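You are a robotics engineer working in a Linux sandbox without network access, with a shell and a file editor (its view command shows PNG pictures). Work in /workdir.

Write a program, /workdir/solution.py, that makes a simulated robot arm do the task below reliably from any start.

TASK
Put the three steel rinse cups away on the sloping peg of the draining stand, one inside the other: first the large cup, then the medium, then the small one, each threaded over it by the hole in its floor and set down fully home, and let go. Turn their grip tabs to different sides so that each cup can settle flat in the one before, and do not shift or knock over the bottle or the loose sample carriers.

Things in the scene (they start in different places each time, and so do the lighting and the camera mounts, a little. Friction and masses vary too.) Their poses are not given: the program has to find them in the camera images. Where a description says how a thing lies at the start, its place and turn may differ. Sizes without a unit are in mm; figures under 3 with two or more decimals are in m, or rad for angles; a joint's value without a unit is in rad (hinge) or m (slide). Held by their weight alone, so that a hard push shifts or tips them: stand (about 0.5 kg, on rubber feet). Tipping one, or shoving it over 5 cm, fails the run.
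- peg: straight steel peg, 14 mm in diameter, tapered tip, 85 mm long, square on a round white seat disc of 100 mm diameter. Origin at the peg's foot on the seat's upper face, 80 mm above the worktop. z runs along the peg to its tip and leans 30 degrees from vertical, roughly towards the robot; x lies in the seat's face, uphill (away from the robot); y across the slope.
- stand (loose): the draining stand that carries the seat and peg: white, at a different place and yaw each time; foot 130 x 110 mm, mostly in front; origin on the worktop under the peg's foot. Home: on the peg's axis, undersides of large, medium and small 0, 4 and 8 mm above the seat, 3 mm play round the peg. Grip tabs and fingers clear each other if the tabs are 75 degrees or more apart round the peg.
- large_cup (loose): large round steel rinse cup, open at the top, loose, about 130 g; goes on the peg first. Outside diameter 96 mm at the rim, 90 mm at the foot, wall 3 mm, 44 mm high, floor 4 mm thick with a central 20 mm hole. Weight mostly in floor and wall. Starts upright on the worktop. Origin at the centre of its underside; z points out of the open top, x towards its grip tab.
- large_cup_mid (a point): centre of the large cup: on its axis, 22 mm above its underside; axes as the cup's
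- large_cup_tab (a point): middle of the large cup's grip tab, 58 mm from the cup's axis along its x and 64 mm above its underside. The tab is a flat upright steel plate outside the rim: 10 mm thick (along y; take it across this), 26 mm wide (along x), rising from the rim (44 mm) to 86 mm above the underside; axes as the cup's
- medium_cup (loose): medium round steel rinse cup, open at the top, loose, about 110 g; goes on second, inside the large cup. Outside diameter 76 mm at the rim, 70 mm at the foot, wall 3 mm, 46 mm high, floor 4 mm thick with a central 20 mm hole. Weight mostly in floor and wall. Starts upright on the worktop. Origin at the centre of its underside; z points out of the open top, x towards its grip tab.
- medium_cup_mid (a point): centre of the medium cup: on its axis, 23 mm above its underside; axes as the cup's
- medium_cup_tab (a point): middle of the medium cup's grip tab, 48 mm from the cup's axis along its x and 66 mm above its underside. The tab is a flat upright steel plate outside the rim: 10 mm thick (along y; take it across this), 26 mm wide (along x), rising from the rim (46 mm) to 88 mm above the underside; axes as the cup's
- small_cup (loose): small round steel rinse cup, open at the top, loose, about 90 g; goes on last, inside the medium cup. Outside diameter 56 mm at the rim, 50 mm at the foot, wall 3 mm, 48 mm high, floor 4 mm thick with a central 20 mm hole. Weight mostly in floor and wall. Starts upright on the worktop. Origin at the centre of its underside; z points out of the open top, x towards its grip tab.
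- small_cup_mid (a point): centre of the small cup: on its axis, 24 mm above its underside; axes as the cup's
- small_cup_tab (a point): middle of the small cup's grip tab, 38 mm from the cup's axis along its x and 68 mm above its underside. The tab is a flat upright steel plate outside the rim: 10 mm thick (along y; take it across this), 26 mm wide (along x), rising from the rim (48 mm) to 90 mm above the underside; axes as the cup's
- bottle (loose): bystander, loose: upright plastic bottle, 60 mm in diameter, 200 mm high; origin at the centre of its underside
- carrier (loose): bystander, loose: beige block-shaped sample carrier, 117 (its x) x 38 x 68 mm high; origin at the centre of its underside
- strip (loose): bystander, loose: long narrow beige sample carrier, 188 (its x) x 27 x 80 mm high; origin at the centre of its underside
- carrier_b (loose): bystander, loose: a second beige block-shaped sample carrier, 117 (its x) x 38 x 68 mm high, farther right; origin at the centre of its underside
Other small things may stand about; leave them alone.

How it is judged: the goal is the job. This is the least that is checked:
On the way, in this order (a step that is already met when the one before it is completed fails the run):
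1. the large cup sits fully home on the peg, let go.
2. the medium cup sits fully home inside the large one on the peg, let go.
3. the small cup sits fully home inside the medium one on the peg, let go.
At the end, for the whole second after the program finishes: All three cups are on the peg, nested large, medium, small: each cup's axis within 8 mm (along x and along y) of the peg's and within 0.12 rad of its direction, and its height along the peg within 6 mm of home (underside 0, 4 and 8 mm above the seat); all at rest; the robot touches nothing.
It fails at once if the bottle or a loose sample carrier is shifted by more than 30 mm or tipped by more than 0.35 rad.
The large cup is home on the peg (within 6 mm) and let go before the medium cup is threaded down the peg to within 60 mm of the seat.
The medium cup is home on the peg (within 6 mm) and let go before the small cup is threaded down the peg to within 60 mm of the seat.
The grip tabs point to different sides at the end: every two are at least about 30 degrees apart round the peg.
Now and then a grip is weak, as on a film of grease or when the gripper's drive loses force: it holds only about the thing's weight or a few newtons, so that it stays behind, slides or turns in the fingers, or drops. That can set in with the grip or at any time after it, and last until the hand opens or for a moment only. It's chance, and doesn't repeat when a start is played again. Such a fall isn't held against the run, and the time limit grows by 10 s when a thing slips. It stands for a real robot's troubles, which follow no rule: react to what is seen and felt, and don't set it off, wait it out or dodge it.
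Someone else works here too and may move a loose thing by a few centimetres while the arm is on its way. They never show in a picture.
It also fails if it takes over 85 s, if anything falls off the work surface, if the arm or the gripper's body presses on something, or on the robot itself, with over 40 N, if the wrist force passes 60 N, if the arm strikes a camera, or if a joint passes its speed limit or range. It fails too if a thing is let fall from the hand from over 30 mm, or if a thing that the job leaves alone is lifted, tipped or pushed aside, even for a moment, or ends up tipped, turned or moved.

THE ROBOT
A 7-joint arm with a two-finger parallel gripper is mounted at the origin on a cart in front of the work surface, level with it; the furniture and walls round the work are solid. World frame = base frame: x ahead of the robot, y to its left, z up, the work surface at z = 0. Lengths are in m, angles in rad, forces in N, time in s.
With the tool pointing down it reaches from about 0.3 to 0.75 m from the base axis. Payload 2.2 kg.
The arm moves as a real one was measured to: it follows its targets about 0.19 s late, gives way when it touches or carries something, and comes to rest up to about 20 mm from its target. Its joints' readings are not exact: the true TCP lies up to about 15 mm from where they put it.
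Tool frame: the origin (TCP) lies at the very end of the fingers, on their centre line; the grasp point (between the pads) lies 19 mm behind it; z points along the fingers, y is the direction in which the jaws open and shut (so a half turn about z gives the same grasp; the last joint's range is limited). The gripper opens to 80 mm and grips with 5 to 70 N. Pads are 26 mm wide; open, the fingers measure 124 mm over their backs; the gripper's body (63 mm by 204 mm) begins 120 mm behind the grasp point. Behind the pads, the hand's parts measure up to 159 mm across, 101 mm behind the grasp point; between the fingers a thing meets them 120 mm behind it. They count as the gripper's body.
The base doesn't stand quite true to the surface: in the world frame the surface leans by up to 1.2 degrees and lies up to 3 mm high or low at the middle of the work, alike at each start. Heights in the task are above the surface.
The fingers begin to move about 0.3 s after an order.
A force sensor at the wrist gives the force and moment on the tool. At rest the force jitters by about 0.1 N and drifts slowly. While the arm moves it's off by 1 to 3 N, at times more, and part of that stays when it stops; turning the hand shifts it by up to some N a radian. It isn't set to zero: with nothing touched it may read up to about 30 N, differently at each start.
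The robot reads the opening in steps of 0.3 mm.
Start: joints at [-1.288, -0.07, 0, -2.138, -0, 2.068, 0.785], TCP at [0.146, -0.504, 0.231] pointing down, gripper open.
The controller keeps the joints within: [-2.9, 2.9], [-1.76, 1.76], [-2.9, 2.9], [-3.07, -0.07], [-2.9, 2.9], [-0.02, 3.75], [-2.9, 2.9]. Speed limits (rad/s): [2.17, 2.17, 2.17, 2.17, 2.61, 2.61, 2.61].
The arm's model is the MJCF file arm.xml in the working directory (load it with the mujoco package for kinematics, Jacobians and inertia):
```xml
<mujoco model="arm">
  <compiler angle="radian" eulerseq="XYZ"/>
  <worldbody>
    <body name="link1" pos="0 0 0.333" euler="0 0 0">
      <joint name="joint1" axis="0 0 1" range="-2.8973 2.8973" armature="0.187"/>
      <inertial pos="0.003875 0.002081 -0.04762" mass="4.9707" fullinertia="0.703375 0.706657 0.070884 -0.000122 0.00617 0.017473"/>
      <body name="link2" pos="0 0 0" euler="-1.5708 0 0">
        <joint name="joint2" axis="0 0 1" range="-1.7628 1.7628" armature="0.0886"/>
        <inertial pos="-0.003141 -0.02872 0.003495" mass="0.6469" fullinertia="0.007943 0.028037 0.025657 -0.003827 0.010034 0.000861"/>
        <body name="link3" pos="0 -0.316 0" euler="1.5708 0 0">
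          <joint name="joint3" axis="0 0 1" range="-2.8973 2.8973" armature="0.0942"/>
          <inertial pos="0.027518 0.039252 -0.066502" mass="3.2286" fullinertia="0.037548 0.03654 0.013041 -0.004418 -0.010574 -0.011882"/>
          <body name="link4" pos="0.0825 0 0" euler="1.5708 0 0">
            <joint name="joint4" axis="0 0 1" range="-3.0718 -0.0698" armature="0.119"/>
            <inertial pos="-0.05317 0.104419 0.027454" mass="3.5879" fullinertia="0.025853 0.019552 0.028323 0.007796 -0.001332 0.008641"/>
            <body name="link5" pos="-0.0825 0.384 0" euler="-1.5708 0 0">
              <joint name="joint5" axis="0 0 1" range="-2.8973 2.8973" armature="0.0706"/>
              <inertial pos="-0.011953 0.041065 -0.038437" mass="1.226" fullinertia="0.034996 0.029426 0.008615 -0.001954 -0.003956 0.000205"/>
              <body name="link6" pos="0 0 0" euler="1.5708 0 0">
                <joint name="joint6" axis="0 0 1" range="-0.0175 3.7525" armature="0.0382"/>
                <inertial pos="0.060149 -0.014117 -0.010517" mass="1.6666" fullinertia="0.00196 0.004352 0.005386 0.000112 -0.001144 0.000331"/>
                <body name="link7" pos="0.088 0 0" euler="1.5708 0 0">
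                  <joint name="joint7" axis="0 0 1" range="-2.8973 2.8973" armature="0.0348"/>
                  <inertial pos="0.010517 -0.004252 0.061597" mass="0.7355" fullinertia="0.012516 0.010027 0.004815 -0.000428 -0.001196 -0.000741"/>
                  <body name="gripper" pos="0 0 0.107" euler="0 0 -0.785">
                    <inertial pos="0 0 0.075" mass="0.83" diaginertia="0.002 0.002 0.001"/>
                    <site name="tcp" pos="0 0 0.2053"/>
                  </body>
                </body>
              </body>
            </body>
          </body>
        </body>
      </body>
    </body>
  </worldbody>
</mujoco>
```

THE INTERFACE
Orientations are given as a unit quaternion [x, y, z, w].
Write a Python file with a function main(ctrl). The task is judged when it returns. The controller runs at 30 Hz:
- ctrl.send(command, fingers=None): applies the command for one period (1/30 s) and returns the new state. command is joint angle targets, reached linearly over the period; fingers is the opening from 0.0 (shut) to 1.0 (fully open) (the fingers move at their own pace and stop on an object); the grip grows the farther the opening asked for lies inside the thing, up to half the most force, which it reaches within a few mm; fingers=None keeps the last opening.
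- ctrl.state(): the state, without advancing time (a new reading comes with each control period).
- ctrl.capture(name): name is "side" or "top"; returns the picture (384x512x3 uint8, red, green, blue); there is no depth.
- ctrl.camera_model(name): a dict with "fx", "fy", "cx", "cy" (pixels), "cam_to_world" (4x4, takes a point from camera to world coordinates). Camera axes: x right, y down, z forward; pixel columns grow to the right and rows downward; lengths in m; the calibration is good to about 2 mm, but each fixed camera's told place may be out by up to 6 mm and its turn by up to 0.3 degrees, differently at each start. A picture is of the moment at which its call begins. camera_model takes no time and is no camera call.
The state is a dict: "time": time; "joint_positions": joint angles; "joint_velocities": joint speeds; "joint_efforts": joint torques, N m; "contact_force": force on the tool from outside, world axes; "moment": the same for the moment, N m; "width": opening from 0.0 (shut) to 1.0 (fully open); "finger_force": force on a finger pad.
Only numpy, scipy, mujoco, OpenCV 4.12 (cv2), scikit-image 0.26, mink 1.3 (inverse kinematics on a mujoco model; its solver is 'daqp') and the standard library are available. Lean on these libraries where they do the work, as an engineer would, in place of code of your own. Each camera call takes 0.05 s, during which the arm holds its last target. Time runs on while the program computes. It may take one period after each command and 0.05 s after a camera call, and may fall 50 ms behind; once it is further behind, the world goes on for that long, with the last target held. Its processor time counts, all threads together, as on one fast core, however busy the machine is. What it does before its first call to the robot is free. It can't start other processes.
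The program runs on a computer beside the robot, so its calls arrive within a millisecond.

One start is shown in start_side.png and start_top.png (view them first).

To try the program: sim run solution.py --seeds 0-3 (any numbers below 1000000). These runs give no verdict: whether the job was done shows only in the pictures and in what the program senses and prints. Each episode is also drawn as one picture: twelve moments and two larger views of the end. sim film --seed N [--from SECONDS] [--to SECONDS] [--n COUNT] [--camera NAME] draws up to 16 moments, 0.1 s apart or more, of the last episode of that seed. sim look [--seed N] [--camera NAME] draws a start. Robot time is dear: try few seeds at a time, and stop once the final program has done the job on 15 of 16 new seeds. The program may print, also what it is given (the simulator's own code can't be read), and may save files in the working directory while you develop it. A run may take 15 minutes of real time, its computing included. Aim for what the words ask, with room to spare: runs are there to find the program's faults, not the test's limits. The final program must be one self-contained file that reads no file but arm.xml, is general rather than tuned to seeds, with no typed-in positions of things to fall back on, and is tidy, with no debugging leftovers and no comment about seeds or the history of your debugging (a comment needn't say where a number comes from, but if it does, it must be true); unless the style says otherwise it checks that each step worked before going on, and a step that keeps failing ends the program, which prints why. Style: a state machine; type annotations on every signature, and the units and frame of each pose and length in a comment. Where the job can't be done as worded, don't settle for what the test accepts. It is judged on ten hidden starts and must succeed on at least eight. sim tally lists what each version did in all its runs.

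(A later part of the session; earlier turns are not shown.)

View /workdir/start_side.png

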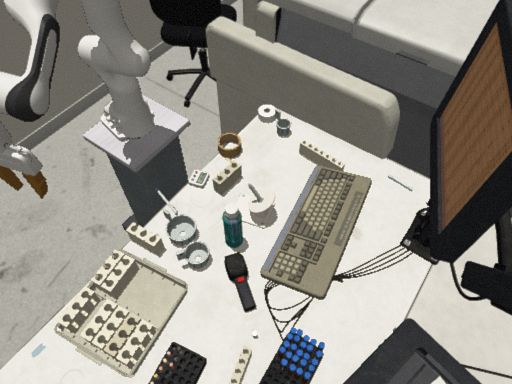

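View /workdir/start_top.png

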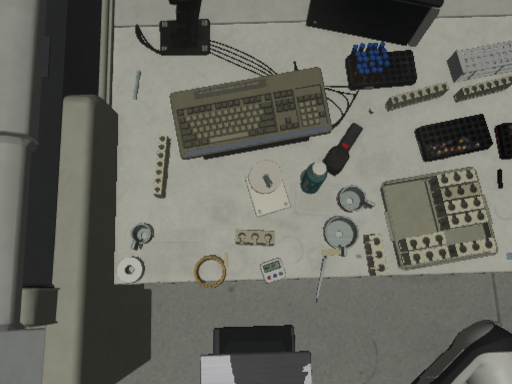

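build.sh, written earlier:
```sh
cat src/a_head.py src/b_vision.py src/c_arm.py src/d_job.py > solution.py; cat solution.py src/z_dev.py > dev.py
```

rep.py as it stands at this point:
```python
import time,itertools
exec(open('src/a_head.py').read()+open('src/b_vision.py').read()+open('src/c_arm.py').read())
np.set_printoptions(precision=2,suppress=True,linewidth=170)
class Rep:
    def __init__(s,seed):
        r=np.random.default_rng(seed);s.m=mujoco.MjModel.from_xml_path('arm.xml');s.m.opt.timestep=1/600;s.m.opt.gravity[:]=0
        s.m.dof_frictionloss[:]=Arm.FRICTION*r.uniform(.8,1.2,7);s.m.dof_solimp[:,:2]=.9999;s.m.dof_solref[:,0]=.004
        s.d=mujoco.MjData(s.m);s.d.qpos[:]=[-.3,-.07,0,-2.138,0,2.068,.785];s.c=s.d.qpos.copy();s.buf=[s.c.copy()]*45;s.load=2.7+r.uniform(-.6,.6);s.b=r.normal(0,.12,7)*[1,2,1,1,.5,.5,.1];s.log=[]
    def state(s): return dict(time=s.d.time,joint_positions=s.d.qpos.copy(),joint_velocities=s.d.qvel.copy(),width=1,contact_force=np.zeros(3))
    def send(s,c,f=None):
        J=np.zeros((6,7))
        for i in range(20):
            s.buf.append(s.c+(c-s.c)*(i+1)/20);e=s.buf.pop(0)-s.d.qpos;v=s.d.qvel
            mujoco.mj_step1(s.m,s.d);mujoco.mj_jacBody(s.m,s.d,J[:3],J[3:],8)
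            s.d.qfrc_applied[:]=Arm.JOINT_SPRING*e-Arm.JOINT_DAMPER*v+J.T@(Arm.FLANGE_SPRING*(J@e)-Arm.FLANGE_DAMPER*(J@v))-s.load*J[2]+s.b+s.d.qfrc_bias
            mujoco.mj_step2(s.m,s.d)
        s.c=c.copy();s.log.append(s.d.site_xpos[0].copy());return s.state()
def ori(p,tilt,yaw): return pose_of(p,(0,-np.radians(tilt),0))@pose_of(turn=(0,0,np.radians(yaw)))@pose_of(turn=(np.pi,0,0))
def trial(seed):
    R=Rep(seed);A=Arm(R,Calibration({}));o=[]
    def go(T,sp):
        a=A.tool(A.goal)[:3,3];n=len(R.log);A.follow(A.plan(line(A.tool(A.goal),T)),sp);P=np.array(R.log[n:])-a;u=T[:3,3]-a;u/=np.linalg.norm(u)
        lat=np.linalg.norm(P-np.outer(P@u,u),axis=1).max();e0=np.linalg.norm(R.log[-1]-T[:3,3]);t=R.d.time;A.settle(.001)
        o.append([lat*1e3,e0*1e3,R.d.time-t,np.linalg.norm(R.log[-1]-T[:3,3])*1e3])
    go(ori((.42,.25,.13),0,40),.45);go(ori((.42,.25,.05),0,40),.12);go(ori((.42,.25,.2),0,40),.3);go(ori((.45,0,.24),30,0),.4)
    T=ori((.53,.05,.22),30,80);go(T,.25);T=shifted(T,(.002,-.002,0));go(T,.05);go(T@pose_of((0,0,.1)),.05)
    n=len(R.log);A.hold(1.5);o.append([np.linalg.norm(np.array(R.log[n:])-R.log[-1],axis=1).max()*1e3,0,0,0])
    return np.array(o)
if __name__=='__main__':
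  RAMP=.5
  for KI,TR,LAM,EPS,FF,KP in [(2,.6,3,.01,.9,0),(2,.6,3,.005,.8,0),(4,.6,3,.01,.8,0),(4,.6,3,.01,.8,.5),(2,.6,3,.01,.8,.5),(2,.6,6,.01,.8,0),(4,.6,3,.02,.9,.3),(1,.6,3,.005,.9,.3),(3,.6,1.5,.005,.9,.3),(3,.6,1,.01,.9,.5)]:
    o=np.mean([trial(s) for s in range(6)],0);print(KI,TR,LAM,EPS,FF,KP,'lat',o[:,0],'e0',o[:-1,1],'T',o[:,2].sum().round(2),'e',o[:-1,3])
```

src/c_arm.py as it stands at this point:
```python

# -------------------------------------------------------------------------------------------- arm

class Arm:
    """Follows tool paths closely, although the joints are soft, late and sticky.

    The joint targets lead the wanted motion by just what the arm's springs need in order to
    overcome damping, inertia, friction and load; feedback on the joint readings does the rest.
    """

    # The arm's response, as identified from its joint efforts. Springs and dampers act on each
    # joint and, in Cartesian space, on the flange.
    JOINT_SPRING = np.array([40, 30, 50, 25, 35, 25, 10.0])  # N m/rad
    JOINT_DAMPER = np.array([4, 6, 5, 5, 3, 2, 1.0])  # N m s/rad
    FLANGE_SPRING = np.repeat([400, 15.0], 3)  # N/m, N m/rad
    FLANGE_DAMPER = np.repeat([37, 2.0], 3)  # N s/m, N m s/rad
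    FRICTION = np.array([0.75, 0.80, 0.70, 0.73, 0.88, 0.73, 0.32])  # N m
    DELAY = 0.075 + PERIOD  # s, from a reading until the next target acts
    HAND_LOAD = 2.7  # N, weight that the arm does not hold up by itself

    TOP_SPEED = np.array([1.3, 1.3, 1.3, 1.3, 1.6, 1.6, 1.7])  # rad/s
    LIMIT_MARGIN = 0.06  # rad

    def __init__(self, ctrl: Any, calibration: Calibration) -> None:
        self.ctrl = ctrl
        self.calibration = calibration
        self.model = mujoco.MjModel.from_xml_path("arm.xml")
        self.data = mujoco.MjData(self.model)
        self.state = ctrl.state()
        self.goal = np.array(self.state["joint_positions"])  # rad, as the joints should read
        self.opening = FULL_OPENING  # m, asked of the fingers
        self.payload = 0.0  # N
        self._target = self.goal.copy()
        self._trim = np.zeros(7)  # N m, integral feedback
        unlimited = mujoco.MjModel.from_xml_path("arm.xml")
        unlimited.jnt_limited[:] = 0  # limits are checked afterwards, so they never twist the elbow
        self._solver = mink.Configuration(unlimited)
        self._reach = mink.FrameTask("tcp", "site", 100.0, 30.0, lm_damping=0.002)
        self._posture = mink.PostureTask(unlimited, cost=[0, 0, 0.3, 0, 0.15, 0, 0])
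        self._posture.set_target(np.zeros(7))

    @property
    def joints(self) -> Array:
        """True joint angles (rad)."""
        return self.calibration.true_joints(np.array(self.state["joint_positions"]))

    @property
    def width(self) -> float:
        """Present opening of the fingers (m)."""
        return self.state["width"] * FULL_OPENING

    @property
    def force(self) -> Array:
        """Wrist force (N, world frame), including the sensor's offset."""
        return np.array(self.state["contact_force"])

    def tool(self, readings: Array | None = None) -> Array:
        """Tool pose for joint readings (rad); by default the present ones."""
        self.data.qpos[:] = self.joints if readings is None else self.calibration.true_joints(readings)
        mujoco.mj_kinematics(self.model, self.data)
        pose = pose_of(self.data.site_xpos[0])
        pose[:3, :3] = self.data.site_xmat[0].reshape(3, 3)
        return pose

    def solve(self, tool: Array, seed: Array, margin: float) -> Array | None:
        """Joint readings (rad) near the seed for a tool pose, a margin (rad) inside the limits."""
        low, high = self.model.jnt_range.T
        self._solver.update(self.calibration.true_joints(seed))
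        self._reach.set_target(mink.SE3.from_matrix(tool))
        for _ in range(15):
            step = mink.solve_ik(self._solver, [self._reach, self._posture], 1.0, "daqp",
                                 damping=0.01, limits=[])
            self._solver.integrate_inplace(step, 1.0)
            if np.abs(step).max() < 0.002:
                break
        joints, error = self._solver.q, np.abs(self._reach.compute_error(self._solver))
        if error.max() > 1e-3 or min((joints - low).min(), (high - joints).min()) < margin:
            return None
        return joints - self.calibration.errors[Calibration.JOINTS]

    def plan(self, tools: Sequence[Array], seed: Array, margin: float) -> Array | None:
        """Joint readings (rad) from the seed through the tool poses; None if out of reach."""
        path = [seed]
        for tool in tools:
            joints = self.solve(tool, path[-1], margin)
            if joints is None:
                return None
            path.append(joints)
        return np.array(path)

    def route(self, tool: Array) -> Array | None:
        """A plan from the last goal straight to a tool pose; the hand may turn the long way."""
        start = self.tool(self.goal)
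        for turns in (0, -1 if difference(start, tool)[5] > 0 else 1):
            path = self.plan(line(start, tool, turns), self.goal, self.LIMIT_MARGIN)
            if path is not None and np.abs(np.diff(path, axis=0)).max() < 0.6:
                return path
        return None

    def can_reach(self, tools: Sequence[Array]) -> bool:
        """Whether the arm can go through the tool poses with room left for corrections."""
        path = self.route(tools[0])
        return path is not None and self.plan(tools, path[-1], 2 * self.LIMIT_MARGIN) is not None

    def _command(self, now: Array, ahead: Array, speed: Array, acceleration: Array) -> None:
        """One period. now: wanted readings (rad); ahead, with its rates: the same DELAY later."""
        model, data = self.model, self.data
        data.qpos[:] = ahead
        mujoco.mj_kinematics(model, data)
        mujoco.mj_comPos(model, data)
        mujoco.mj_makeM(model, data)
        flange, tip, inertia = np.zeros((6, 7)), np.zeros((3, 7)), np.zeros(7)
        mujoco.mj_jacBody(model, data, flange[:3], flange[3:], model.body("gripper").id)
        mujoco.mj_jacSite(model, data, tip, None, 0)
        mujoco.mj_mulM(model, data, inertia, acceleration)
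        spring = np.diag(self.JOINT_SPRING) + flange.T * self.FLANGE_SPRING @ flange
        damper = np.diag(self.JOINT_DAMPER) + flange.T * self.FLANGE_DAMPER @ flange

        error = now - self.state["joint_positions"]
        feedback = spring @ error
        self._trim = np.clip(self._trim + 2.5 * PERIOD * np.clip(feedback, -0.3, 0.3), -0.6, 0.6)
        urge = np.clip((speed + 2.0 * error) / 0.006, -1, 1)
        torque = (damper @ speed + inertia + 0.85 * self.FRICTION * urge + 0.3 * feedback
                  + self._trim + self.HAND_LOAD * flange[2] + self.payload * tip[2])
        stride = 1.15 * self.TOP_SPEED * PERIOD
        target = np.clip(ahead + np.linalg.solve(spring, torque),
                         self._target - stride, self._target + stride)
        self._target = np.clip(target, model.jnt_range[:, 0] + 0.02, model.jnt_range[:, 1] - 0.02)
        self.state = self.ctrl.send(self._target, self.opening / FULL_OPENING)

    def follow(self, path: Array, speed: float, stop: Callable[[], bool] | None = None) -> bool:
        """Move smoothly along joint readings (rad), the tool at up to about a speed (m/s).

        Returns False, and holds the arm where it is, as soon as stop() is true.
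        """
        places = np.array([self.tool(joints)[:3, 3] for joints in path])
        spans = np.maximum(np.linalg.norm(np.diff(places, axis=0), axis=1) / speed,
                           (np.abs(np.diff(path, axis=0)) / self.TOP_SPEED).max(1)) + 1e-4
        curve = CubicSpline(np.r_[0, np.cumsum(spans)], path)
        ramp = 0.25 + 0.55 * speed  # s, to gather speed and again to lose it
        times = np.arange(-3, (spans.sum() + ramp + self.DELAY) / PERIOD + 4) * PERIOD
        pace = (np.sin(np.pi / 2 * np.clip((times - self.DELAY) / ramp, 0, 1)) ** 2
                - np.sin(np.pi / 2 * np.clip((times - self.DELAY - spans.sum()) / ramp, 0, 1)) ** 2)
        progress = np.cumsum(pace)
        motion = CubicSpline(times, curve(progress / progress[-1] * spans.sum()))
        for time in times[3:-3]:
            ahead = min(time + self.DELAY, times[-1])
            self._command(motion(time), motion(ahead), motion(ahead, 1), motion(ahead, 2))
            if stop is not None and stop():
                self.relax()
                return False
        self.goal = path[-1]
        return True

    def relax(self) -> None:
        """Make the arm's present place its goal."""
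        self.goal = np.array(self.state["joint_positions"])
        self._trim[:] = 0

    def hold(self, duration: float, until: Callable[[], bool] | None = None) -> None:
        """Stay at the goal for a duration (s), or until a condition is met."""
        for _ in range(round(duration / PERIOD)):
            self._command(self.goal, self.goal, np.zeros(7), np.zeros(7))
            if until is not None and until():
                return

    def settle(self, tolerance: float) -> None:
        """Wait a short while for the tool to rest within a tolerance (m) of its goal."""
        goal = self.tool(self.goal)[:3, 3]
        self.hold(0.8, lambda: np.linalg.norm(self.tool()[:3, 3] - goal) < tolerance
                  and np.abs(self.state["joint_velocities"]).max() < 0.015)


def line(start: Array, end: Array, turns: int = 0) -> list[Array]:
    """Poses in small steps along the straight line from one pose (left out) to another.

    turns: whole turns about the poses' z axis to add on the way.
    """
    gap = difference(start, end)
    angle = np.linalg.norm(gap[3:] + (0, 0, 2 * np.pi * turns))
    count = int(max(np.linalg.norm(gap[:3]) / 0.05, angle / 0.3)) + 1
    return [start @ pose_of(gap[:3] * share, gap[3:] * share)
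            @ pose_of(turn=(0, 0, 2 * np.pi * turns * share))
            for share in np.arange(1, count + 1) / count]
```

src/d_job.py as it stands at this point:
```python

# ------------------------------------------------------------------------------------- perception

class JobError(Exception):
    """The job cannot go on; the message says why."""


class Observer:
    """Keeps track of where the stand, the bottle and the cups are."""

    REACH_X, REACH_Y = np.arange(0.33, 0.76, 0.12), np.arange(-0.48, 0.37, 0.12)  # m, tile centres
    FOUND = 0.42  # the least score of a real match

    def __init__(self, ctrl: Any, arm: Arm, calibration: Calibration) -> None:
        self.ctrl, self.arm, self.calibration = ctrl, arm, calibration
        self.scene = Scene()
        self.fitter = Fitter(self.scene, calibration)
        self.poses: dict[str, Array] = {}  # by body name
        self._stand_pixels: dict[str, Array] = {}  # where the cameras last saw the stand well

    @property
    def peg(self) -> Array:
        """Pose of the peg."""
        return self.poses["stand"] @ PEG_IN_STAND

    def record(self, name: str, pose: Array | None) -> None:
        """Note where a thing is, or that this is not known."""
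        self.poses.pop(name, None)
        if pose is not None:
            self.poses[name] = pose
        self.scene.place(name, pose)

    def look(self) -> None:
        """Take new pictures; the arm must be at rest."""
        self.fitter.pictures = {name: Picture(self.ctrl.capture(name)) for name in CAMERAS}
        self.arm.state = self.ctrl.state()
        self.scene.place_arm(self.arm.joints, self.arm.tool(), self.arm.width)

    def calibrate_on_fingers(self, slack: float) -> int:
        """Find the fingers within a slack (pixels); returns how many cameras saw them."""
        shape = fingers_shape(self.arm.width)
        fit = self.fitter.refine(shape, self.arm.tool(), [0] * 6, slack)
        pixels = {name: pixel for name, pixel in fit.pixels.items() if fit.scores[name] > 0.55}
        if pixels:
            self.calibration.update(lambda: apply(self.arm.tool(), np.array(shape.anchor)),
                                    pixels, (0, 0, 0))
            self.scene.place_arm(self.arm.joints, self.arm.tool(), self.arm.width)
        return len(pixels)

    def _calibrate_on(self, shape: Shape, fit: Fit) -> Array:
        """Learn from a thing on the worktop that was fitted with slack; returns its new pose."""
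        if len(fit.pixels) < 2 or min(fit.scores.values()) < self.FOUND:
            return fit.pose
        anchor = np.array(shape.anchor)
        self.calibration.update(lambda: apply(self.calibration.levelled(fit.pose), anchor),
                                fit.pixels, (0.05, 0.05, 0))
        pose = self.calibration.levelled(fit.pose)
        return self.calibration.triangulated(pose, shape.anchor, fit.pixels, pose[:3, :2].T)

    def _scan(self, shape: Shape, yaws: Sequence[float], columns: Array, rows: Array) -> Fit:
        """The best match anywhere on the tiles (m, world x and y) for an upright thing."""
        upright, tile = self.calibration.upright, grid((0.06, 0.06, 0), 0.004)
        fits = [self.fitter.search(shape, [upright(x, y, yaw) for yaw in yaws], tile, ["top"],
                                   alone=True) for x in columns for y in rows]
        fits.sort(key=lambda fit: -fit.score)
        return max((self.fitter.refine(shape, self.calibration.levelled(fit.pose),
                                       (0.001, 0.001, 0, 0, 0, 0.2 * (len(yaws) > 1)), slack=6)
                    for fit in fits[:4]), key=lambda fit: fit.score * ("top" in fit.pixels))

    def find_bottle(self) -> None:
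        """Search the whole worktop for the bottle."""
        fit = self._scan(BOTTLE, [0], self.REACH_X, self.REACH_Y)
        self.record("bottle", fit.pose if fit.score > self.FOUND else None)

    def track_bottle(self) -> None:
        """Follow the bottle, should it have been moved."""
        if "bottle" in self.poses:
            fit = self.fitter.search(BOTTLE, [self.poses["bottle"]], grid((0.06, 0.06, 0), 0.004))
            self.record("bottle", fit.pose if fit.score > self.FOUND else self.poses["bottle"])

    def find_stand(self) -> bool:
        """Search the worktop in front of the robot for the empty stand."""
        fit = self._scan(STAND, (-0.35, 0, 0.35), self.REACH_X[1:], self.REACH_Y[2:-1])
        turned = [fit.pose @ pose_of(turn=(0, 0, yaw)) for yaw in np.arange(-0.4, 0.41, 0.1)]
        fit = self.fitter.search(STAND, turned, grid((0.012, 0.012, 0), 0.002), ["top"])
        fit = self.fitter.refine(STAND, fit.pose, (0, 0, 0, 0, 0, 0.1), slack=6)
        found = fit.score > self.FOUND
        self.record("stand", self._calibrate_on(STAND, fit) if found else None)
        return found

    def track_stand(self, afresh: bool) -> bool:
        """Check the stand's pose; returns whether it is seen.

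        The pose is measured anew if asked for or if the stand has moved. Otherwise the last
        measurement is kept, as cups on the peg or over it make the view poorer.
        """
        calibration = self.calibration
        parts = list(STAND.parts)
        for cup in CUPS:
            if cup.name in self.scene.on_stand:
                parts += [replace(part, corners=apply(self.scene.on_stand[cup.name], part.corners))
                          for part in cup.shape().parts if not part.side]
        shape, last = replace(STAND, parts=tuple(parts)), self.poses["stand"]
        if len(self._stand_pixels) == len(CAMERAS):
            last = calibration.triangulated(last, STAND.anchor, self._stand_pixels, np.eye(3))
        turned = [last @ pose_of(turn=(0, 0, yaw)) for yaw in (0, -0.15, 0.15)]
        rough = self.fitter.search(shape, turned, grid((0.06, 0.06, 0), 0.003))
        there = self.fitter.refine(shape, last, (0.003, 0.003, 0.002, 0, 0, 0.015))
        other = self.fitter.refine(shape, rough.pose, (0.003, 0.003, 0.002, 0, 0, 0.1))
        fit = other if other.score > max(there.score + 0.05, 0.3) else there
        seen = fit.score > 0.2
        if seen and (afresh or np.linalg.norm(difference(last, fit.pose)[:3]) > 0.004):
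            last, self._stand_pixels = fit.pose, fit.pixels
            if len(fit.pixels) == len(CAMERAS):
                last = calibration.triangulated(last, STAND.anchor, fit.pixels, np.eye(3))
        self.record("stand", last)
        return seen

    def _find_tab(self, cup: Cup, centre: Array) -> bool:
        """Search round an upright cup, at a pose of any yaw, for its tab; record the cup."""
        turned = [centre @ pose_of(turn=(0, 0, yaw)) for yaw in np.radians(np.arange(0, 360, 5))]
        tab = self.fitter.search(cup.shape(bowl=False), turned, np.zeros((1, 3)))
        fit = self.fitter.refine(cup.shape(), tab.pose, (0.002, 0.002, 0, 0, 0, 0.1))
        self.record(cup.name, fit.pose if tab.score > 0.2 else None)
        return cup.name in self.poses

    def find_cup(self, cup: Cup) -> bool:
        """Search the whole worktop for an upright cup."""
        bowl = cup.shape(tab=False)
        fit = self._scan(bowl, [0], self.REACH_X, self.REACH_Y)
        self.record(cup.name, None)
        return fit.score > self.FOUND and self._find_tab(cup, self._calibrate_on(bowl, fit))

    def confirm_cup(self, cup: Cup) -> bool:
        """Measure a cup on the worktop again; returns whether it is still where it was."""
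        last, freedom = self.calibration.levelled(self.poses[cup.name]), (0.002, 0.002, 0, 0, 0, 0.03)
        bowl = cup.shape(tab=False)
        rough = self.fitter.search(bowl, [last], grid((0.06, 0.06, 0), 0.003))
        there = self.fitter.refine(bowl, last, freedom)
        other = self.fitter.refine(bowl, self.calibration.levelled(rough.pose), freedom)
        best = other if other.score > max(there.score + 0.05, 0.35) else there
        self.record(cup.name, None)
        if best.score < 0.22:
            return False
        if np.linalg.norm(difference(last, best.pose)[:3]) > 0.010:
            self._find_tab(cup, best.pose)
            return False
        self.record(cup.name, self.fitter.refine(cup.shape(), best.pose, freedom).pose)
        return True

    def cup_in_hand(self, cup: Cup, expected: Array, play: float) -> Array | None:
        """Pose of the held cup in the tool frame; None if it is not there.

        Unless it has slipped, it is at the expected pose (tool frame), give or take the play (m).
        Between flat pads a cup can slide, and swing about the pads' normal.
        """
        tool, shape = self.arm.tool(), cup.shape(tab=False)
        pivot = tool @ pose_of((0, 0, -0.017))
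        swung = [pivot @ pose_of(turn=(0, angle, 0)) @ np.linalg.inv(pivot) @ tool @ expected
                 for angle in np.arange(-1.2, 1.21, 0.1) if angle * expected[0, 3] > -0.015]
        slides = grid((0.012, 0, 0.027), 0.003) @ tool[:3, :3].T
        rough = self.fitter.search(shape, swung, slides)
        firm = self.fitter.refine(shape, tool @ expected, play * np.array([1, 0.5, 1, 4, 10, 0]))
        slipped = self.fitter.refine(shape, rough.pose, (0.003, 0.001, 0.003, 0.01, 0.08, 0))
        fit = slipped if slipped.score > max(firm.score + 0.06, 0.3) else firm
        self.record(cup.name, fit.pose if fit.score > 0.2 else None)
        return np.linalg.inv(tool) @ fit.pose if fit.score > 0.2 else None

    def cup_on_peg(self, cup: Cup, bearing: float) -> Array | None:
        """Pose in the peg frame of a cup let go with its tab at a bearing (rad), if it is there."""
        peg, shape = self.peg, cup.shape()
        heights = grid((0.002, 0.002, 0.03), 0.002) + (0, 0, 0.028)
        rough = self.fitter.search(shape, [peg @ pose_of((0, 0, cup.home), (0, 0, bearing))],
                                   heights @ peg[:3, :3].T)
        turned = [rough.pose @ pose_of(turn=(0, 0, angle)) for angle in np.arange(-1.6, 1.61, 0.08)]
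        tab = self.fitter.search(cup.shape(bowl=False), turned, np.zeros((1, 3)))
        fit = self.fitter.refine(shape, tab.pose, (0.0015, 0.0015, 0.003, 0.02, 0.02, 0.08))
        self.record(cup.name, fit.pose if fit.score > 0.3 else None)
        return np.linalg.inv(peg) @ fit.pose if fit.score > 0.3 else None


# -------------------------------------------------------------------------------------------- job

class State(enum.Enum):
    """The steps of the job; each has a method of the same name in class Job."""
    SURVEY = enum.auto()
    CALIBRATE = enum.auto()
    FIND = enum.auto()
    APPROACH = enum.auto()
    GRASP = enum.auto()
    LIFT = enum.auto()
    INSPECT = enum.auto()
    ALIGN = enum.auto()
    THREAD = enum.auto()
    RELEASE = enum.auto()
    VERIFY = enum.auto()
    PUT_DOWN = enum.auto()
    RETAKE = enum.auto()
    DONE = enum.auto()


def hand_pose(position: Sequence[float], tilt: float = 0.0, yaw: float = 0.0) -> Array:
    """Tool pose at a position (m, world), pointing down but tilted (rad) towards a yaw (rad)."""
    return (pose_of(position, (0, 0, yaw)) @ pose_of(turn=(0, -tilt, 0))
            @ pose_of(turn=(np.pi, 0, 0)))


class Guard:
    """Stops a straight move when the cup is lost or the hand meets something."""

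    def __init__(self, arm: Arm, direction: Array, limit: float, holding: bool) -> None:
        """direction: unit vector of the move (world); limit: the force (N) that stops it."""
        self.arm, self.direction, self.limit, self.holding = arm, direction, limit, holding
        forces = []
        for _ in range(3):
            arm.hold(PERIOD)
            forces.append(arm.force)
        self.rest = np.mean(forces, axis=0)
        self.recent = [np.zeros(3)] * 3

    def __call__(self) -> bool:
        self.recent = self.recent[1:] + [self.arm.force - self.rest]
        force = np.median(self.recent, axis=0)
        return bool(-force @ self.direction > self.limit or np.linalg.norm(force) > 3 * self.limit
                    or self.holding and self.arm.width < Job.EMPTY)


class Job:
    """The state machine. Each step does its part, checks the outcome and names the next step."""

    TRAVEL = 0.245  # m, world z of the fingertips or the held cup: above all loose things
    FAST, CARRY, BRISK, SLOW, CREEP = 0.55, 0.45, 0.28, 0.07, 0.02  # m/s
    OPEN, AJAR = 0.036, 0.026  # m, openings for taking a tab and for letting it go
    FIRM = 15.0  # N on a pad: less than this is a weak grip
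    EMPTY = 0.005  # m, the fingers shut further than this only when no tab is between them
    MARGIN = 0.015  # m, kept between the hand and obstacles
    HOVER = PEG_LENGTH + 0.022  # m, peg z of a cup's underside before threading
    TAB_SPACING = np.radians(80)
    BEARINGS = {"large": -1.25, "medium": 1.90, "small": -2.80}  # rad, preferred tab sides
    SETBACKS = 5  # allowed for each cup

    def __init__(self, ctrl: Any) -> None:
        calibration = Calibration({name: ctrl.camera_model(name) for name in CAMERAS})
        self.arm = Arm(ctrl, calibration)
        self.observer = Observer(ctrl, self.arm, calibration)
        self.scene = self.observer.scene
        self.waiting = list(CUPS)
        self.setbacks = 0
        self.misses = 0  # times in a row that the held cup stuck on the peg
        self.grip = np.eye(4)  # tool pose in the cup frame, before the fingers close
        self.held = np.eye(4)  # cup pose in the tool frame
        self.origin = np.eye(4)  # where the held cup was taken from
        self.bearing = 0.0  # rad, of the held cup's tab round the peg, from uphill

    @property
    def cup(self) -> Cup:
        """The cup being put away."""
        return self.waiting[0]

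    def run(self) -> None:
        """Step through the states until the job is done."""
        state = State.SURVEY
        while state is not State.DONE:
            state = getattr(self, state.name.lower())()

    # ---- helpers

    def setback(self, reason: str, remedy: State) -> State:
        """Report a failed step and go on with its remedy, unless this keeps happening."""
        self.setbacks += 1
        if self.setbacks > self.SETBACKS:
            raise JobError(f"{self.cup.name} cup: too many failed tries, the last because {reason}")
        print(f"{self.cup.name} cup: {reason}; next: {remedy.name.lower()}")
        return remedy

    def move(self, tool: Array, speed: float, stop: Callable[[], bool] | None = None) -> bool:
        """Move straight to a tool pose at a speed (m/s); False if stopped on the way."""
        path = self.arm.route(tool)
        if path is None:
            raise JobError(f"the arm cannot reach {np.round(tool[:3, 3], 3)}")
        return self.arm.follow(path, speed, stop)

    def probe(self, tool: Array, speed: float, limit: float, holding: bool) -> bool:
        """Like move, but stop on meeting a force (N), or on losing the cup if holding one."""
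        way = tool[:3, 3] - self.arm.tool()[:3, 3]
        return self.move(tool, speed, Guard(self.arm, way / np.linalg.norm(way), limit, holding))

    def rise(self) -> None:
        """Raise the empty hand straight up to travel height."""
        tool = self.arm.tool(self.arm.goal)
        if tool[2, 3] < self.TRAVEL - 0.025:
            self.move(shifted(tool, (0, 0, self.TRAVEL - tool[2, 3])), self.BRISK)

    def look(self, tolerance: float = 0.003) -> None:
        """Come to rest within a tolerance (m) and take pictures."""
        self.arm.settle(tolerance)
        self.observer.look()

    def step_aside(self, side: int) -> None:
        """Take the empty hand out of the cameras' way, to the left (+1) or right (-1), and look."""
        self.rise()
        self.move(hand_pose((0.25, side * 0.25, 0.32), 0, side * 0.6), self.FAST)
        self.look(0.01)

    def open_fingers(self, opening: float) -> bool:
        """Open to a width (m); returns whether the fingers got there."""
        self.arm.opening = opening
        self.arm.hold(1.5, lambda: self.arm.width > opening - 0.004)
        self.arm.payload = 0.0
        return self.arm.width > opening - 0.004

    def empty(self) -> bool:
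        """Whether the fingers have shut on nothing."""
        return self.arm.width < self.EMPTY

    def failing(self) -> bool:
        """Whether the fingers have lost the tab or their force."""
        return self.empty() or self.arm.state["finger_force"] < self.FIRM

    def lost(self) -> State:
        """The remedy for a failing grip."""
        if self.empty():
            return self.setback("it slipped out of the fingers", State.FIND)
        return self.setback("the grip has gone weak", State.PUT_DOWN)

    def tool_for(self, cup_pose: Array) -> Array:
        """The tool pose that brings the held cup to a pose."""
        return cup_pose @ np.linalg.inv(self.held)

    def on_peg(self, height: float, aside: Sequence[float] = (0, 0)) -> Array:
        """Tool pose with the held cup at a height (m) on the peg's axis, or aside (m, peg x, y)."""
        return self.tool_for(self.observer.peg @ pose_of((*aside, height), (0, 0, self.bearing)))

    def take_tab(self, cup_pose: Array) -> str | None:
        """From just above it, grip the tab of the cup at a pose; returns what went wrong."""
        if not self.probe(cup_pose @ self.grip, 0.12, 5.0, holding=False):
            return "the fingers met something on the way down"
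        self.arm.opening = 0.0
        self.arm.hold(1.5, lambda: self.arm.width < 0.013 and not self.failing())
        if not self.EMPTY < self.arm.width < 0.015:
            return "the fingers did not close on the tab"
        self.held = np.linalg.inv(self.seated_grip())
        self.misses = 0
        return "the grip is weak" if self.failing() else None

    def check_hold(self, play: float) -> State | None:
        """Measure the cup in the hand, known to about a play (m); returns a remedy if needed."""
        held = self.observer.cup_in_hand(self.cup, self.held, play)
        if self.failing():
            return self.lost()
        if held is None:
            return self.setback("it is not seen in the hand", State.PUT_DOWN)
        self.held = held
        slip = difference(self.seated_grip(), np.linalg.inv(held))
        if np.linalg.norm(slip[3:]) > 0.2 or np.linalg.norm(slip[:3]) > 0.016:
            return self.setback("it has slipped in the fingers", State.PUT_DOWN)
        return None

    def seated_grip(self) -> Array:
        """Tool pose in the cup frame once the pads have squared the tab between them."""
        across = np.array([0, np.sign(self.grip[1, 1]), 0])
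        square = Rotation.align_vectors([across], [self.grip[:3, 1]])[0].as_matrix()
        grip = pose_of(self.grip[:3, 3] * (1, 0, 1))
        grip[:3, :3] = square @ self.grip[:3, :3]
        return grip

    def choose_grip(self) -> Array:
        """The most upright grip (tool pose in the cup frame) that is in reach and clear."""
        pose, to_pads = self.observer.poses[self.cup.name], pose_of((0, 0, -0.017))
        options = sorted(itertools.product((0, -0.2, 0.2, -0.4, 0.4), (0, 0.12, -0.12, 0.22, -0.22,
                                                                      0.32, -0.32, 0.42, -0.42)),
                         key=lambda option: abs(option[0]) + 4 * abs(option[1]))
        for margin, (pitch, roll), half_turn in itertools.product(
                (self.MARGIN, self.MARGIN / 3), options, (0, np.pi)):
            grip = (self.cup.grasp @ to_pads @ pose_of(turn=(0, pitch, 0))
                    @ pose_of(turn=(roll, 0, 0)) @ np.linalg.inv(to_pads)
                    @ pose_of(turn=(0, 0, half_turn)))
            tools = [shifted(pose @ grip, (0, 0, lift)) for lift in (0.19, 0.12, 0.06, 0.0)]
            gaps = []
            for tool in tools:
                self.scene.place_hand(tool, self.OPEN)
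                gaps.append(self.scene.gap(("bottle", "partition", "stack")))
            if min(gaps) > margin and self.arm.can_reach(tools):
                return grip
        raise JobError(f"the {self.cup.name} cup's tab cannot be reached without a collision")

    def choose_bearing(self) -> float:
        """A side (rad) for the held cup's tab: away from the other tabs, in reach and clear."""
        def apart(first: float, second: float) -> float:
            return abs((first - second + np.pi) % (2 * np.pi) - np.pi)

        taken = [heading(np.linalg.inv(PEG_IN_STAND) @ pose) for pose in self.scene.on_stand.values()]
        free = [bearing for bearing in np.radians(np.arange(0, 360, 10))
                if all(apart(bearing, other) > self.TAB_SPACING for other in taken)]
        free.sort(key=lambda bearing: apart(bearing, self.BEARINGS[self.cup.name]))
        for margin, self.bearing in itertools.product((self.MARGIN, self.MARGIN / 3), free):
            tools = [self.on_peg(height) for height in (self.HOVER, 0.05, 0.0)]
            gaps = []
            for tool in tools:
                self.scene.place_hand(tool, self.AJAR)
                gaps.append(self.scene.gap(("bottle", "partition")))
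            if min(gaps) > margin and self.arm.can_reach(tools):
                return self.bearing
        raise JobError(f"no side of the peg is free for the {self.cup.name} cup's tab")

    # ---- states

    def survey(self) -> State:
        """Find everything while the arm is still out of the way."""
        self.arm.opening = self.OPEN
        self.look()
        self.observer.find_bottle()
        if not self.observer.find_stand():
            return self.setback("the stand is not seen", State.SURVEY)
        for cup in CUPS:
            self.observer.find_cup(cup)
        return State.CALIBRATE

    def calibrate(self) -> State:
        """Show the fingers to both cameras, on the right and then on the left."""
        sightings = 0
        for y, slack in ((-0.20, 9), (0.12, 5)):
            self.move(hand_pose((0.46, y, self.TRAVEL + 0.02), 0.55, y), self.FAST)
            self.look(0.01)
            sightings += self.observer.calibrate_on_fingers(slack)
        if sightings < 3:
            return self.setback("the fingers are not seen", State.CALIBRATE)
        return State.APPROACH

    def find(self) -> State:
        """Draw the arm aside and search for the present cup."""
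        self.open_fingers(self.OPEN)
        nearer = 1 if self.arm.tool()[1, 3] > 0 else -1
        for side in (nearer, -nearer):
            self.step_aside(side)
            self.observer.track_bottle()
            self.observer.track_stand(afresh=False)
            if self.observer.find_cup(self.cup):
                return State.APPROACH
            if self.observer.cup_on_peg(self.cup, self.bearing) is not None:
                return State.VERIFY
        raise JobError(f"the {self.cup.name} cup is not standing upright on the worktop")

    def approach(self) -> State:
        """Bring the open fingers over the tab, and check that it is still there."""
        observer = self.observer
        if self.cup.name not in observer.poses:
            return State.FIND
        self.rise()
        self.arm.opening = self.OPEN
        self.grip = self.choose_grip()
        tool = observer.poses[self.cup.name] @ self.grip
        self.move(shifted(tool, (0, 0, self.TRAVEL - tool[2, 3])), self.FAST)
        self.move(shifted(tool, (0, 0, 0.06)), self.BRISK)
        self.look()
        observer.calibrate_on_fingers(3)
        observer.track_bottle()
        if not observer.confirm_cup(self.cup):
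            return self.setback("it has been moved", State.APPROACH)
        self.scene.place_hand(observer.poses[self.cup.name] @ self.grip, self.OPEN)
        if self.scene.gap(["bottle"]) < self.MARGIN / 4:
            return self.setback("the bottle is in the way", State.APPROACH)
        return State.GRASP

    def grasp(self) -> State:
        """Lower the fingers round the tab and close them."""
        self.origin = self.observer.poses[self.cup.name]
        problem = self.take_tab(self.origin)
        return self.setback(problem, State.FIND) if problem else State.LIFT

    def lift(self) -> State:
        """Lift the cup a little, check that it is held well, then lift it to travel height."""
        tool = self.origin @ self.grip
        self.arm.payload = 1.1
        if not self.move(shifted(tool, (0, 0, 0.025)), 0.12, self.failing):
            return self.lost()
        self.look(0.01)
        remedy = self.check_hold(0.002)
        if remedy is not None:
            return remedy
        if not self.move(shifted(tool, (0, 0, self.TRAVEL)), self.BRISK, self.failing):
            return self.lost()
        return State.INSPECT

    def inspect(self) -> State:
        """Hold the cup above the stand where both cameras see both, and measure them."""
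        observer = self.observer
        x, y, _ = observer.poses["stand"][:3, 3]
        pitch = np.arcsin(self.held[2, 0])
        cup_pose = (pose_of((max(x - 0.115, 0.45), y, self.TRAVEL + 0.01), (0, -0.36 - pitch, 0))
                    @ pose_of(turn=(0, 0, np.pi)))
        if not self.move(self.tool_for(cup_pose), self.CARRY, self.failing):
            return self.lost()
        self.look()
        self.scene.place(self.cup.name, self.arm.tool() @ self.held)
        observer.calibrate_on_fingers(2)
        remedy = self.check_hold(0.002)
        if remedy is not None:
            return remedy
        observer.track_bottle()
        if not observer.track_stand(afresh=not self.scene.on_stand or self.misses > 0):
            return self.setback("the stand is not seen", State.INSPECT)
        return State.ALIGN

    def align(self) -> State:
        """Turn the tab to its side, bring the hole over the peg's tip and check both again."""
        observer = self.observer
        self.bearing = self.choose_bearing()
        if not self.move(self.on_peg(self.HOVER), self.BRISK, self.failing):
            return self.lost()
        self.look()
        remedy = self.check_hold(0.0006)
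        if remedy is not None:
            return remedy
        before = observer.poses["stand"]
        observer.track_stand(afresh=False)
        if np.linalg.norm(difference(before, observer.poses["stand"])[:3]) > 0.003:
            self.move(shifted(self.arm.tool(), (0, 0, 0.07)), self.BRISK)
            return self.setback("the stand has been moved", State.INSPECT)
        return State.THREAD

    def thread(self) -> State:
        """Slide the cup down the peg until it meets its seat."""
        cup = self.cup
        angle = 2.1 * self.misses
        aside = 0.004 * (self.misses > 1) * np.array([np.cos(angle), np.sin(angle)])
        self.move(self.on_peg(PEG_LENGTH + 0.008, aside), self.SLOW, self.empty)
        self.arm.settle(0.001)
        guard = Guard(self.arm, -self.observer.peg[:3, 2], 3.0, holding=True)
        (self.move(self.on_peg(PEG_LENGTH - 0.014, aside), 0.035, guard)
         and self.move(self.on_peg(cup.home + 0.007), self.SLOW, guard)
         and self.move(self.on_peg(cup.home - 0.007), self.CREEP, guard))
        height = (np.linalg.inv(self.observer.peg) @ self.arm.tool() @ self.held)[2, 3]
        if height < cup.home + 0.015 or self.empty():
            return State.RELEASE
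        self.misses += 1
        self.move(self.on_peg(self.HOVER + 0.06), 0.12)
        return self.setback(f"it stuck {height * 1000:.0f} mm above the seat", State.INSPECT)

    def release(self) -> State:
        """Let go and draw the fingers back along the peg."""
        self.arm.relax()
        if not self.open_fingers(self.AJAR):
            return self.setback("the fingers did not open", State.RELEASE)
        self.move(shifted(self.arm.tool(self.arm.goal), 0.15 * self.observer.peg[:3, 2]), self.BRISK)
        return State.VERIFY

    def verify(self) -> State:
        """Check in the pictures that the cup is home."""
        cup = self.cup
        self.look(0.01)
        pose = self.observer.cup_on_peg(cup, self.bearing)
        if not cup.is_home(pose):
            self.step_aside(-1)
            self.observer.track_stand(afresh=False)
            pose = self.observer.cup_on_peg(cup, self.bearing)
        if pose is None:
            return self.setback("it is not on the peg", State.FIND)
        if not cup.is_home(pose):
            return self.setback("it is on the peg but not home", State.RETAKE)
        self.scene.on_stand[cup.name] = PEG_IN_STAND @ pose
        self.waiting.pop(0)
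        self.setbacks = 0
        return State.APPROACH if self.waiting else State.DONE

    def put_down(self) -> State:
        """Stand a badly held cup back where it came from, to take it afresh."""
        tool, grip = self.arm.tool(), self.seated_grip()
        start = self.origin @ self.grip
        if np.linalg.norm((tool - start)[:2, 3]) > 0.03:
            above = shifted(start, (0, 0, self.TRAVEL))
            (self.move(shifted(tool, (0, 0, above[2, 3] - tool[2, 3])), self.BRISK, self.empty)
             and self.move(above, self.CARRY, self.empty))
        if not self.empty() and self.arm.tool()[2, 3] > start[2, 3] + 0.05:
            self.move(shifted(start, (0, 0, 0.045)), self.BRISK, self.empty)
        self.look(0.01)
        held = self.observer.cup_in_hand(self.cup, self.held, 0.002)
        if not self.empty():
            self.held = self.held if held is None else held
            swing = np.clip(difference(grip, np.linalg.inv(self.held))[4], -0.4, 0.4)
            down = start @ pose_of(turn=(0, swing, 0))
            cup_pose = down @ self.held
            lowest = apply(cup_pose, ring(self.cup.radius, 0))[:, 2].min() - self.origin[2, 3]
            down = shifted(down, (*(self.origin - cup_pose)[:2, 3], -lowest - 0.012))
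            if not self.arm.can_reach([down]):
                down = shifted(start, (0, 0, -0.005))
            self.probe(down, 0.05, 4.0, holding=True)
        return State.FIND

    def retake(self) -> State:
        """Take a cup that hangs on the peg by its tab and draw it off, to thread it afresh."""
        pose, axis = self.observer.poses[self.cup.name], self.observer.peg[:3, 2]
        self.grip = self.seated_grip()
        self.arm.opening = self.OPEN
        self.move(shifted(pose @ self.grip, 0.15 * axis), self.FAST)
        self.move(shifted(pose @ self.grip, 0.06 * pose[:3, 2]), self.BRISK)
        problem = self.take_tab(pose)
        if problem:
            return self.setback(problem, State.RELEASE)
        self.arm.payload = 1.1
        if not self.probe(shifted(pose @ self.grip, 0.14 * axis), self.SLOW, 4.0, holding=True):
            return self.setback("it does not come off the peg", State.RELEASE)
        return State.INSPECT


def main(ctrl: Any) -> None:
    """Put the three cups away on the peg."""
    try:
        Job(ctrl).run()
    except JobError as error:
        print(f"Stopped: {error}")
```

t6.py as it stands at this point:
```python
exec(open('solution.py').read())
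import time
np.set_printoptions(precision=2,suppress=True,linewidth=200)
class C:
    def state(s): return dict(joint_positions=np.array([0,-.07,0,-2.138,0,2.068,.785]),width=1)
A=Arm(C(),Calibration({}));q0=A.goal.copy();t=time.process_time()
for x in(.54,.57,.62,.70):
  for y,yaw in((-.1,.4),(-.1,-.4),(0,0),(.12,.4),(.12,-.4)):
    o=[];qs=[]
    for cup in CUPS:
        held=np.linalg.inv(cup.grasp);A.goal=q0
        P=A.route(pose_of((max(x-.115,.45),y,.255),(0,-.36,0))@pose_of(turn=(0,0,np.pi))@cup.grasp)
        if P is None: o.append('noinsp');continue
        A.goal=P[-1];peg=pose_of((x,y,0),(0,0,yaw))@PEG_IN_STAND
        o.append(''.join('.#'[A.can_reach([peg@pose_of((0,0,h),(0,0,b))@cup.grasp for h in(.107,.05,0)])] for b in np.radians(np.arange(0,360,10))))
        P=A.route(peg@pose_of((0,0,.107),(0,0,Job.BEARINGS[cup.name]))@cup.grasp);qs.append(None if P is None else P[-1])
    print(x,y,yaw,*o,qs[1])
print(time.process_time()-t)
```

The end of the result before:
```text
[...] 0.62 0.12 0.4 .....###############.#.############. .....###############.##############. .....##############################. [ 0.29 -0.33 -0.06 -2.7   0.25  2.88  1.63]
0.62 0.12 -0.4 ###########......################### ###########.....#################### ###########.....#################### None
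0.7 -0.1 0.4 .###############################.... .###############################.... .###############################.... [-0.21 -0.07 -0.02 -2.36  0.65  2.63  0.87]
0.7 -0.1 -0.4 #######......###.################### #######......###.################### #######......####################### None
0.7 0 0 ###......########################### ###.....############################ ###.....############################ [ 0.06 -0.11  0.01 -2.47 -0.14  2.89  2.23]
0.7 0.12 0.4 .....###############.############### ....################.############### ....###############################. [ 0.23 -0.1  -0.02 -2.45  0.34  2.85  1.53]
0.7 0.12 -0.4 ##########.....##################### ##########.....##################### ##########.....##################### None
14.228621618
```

```bash
cd /workdir; cat > t7.py <<'E'
exec(open('t6.py').read().split('for x in')[0])
x,y,yaw=.62,0,0;cup=CUPS[0]
A.goal=A.route(pose_of((max(x-.115,.45),y,.255),(0,-.36,0))@pose_of(turn=(0,0,np.pi))@cup.grasp)[-1];peg=pose_of((x,y,0),(0,0,yaw))@PEG_IN_STAND
for b in(140,150,160,180):
    T=[peg@pose_of((0,0,h),(0,0,np.radians(b)))@cup.grasp for h in(.107,.05,0)]
    q=A.goal
    for t in line(A.tool(q),T[0])+T:
        r=A.solve(t,q,0);q=A._solver.q.copy();print(b,r is not None,q,np.abs(A._reach.compute_error(A._solver)).max().round(5))
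E
python t7.py
```

```text
140 True [ 0.03 -0.63 -0.   -2.76  0.    2.54  1.04] 0.0
140 True [ 0.05 -0.53  0.01 -2.8  -0.02  2.74  1.32] 0.0
140 True [ 0.04 -0.39  0.04 -2.81 -0.12  2.94  1.67] 1e-05
140 True [ 0.04 -0.39  0.04 -2.81 -0.12  2.94  1.67] 1e-05
140 True [-0.03 -0.16  0.07 -2.75 -0.26  3.11  1.78] 6e-05
140 True [-0.02  0.05 -0.07 -2.61 -0.92  3.2   2.33] 0.00037
150 True [ 0.02 -0.64  0.   -2.76  0.    2.54  0.98] 0.0
150 True [ 0.04 -0.53  0.01 -2.81 -0.02  2.74  1.19] 0.0
150 True [ 0.03 -0.4   0.03 -2.83 -0.09  2.95  1.46] 1e-05
150 True [ 0.03 -0.4   0.03 -2.83 -0.09  2.95  1.46] 1e-05
150 True [-0.04 -0.17  0.06 -2.77 -0.21  3.13  1.55] 4e-05
150 False [ 0.68  0.04 -0.46 -2.69  0.7   3.26  0.82] 0.02408
160 True [ 0.01 -0.64  0.   -2.77  0.    2.54  0.91] 0.0
160 True [ 0.03 -0.54  0.   -2.82 -0.01  2.75  1.06] 0.0
160 True [ 0.02 -0.41  0.02 -2.85 -0.06  2.96  1.24] 1e-05
160 True [ 0.02 -0.41  0.02 -2.85 -0.06  2.96  1.24] 1e-05
160 True [-0.03 -0.18  0.05 -2.79 -0.15  3.14  1.3 ] 4e-05
160 False [ 0.49  0.04 -0.3  -2.69  0.65  3.26  0.66] 0.01048
180 True [-0.   -0.65  0.   -2.77 -0.    2.54  0.78] 0.0
180 True [-0.   -0.55  0.   -2.83 -0.    2.75  0.78] 0.0
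180 True [-0.   -0.42  0.   -2.86 -0.    2.96  0.78] 0.0
180 True [-0.   -0.42  0.   -2.86 -0.    2.96  0.78] 0.0
180 True [-0.   -0.18  0.   -2.8  -0.    3.15  0.79] 0.0
180 True [ 0.    0.02 -0.   -2.73  0.    3.28  0.78] 0.0
```

```bash
cd /workdir; python - <<'E'
s=open('src/c_arm.py').read()
s=s.replace('''100.0, 30.0, lm_damping=0.002)''','''100.0, (12, 12, 3), lm_damping=0.002)''').replace("cost=[0, 0, 0.3, 0, 0.15, 0, 0]","cost=[0, 0, 0.3, 0, 0.2, 0, 0]")
s=s.replace('''        """Joint readings (rad) near the seed for a tool pose, a margin (rad) inside the limits."""''','''        """Joint readings (rad) near the seed for a tool pose, a margin (rad) inside the limits.

        The focus is placed exactly. The turn about the tool's z axis may give a little, which
        keeps the joints calm near the singularity that lies close to the stand.
        """''')
s=s.replace('''        self._solver.update(self.calibration.true_joints(seed))
        self._reach.set_target(mink.SE3.from_matrix(tool))''','''        self._solver.model.site_pos[0] = self.model.site_pos[0] + self.focus
        self._solver.update(self.calibration.true_joints(seed))
        self._reach.set_target(mink.SE3.from_matrix(tool @ pose_of(self.focus)))''')
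s=s.replace("if error.max() > 1e-3 or min((joints - low).min(), (high - joints).min()) < margin:","room = np.minimum(joints - low, high - joints).min()\n        if room < margin or np.any(error > (5e-4, 5e-4, 5e-4, 0.03, 0.03, 0.12)):")
s=s.replace('''        self.payload = 0.0  # N
''','''        self.payload = 0.0  # N
        self.focus = np.zeros(3)  # m, tool frame: the point whose place matters most
''')
s=s.replace('''    def tool(self, readings''','''    def carry(self, cup: Array | None) -> None:
        """Tell the arm the held cup's pose in the tool frame, or that it holds none."""
        self.payload = 0.0 if cup is None else self.CUP_WEIGHT
        self.focus = np.zeros(3) if cup is None else cup[:3, 3]

    def tool(self, readings''').replace('''hold up by itself
''','''hold up by itself
    CUP_WEIGHT = 1.1  # N
''')
open('src/c_arm.py','w').write(s)
s=open('src/d_job.py').read()
s=s.replace("self.arm.payload = 0.0","self.arm.carry(None)").replace("self.arm.payload = 1.1","self.arm.carry(self.held)")
s=s.replace("        self.held = held\n","        self.held = held\n        self.arm.carry(held)\n")
open('src/d_job.py','w').write(s)
E
sh build.sh; sed -i 's/held=np.linalg.inv(cup.grasp);/held=np.linalg.inv(cup.grasp);A.carry(held);/' t6.py; OMP_NUM_THREADS=1 python t6.py; sed -i 's/^A.goal=A.route/A.carry(np.linalg.inv(cup.grasp));A.goal=A.route/; s/.max().round(5)/*1e3/' t7.py; python t7.py
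```

```text
0.54 -0.1 0.4 .#############################...... .#############################...... ##############################...... [-0.16 -0.58 -0.2  -2.82  0.48  2.6   0.9 ]
0.54 -0.1 -0.4 #######...................########## #######........#.........########### ######........###.......############ [-0.15 -0.53  0.17 -2.84 -0.33  2.78  2.73]
0.54 0 0 ####......#...............########## ###......###.............########### ###......###.............########### [ 0.07 -0.64  0.06 -2.95 -0.09  2.83  2.22]
0.54 0.12 0.4 ......######..........#############. ......######.........#############.. .....#########......##############.. [ 0.32 -0.62 -0.07 -2.93  0.11  2.83  1.79]
0.54 0.12 -0.4 ###########......################### ###########......################### ###########......################### [ 0.45 -0.29  0.11 -2.55 -0.66  2.47 -2.81]
0.57 -0.1 0.4 .##############################..... .##############################..... ###############################..... [-0.14 -0.47 -0.19 -2.74  0.53  2.63  0.88]
0.57 -0.1 -0.4 #######........##################### #######........##################### #######.......###################### [-0.16 -0.42  0.17 -2.75 -0.39  2.79  2.77]
0.57 0 0 ####........##.........############# ###.......######.....############### ###......########################### [ 0.05 -0.52  0.06 -2.86 -0.1   2.86  2.22]
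0.57 0.12 0.4 ......#############################. .....#############################.. .....#############################.. [ 0.32 -0.51 -0.08 -2.85  0.14  2.86  1.74]
0.57 0.12 -0.4 ###########......################### ###########......################### ###########......################### [ 0.44 -0.21  0.08 -2.48 -0.68  2.48 -2.83]
0.62 -0.1 0.4 .##############################..... .##############################..... .##############################..... [-0.14 -0.3  -0.14 -2.6   0.61  2.64  0.86]
0.62 -0.1 -0.4 #######........#.################### #######.......###################### #######.......###################### None
0.62 0 0 ####......#####.#####.############## ###.......########################## ###......########################### [ 0.04 -0.35  0.05 -2.72 -0.12  2.89  2.23]
0.62 0.12 0.4 .....###############.##############. .....##############################. .....##############################. [ 0.32 -0.34 -0.09 -2.7   0.22  2.88  1.65]
0.62 0.12 -0.4 ###########......################### ###########.....#################### ###########.....#################### None
0.7 -0.1 0.4 .################################... .###############################.... .###############################.... [-0.2  -0.07 -0.03 -2.36  0.65  2.63  0.88]
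0.7 -0.1 -0.4 #######......###.################### #######......###.################### #######.....######################## None
0.7 0 0 ###......########################### ###.....############################ ###.....############################ [ 0.05 -0.11  0.02 -2.47 -0.14  2.89  2.23]
0.7 0.12 0.4 .....###############.############### ....################.############### ....################################ [ 0.24 -0.1  -0.04 -2.45  0.34  2.85  1.53]
0.7 0.12 -0.4 ##########.....##################### ##########.....##################### ##########.....##################### None
15.083942048
140 True [ 0.03 -0.63 -0.   -2.76  0.    2.54  1.04] [0. 0. 0. 0. 0. 0.]
140 True [ 0.05 -0.53  0.01 -2.8  -0.02  2.74  1.32] [0.   0.   0.   0.01 0.01 0.01]
140 True [ 0.02 -0.39  0.05 -2.81 -0.1   2.94  1.65] [0.   0.   0.   0.08 0.1  0.08]
140 True [ 0.02 -0.39  0.05 -2.81 -0.1   2.94  1.65] [0.   0.   0.   0.08 0.1  0.08]
140 True [-0.06 -0.16  0.11 -2.75 -0.22  3.11  1.75] [0.01 0.   0.01 0.32 0.56 0.28]
140 True [ 0.05  0.04 -0.12 -2.62 -0.83  3.2   2.25] [0.06 0.02 0.05 0.5  4.41 1.22]
150 True [ 0.02 -0.64 -0.   -2.76  0.    2.54  0.98] [0. 0. 0. 0. 0. 0.]
150 True [ 0.04 -0.53  0.01 -2.81 -0.02  2.74  1.19] [0.   0.   0.   0.01 0.01 0.01]
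150 True [ 0.02 -0.4   0.04 -2.83 -0.08  2.95  1.44] [0.   0.   0.   0.08 0.06 0.08]
150 True [ 0.02 -0.4   0.04 -2.83 -0.08  2.95  1.44] [0.   0.   0.   0.08 0.06 0.08]
150 True [-0.06 -0.17  0.09 -2.78 -0.17  3.13  1.52] [0.   0.01 0.   0.38 0.4  0.33]
150 False [ 0.57  0.04 -0.44 -2.71  0.3   3.28  1.13] [ 3.06  0.24  0.47 13.47  1.22  9.2 ]
160 True [ 0.01 -0.64 -0.   -2.77  0.    2.54  0.91] [0. 0. 0. 0. 0. 0.]
160 True [ 0.02 -0.54  0.01 -2.82 -0.01  2.75  1.06] [0.   0.   0.   0.01 0.   0.01]
160 True [ 0.01 -0.41  0.03 -2.85 -0.05  2.96  1.23] [0.   0.   0.   0.06 0.03 0.06]
160 True [ 0.01 -0.41  0.03 -2.85 -0.05  2.96  1.23] [0.   0.   0.   0.06 0.03 0.06]
160 True [-0.05 -0.18  0.07 -2.79 -0.12  3.14  1.28] [0.   0.   0.   0.34 0.21 0.29]
160 True [ 0.37  0.03 -0.25 -2.71  0.35  3.28  0.88] [0.01 0.1  0.13 7.96 1.11 6.61]
180 True [-0.   -0.65  0.   -2.77 -0.    2.54  0.78] [0. 0. 0. 0. 0. 0.]
180 True [-0.   -0.55  0.   -2.83 -0.    2.75  0.78] [0. 0. 0. 0. 0. 0.]
180 True [-0.   -0.42  0.   -2.86 -0.    2.96  0.78] [0. 0. 0. 0. 0. 0.]
180 True [-0.   -0.42  0.   -2.86 -0.    2.96  0.78] [0. 0. 0. 0. 0. 0.]
180 True [-0.   -0.18  0.   -2.8  -0.    3.15  0.79] [0. 0. 0. 0. 0. 0.]
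180 True [ 0.    0.02 -0.   -2.73  0.    3.28  0.78] [0. 0. 0. 0. 0. 0.]
```

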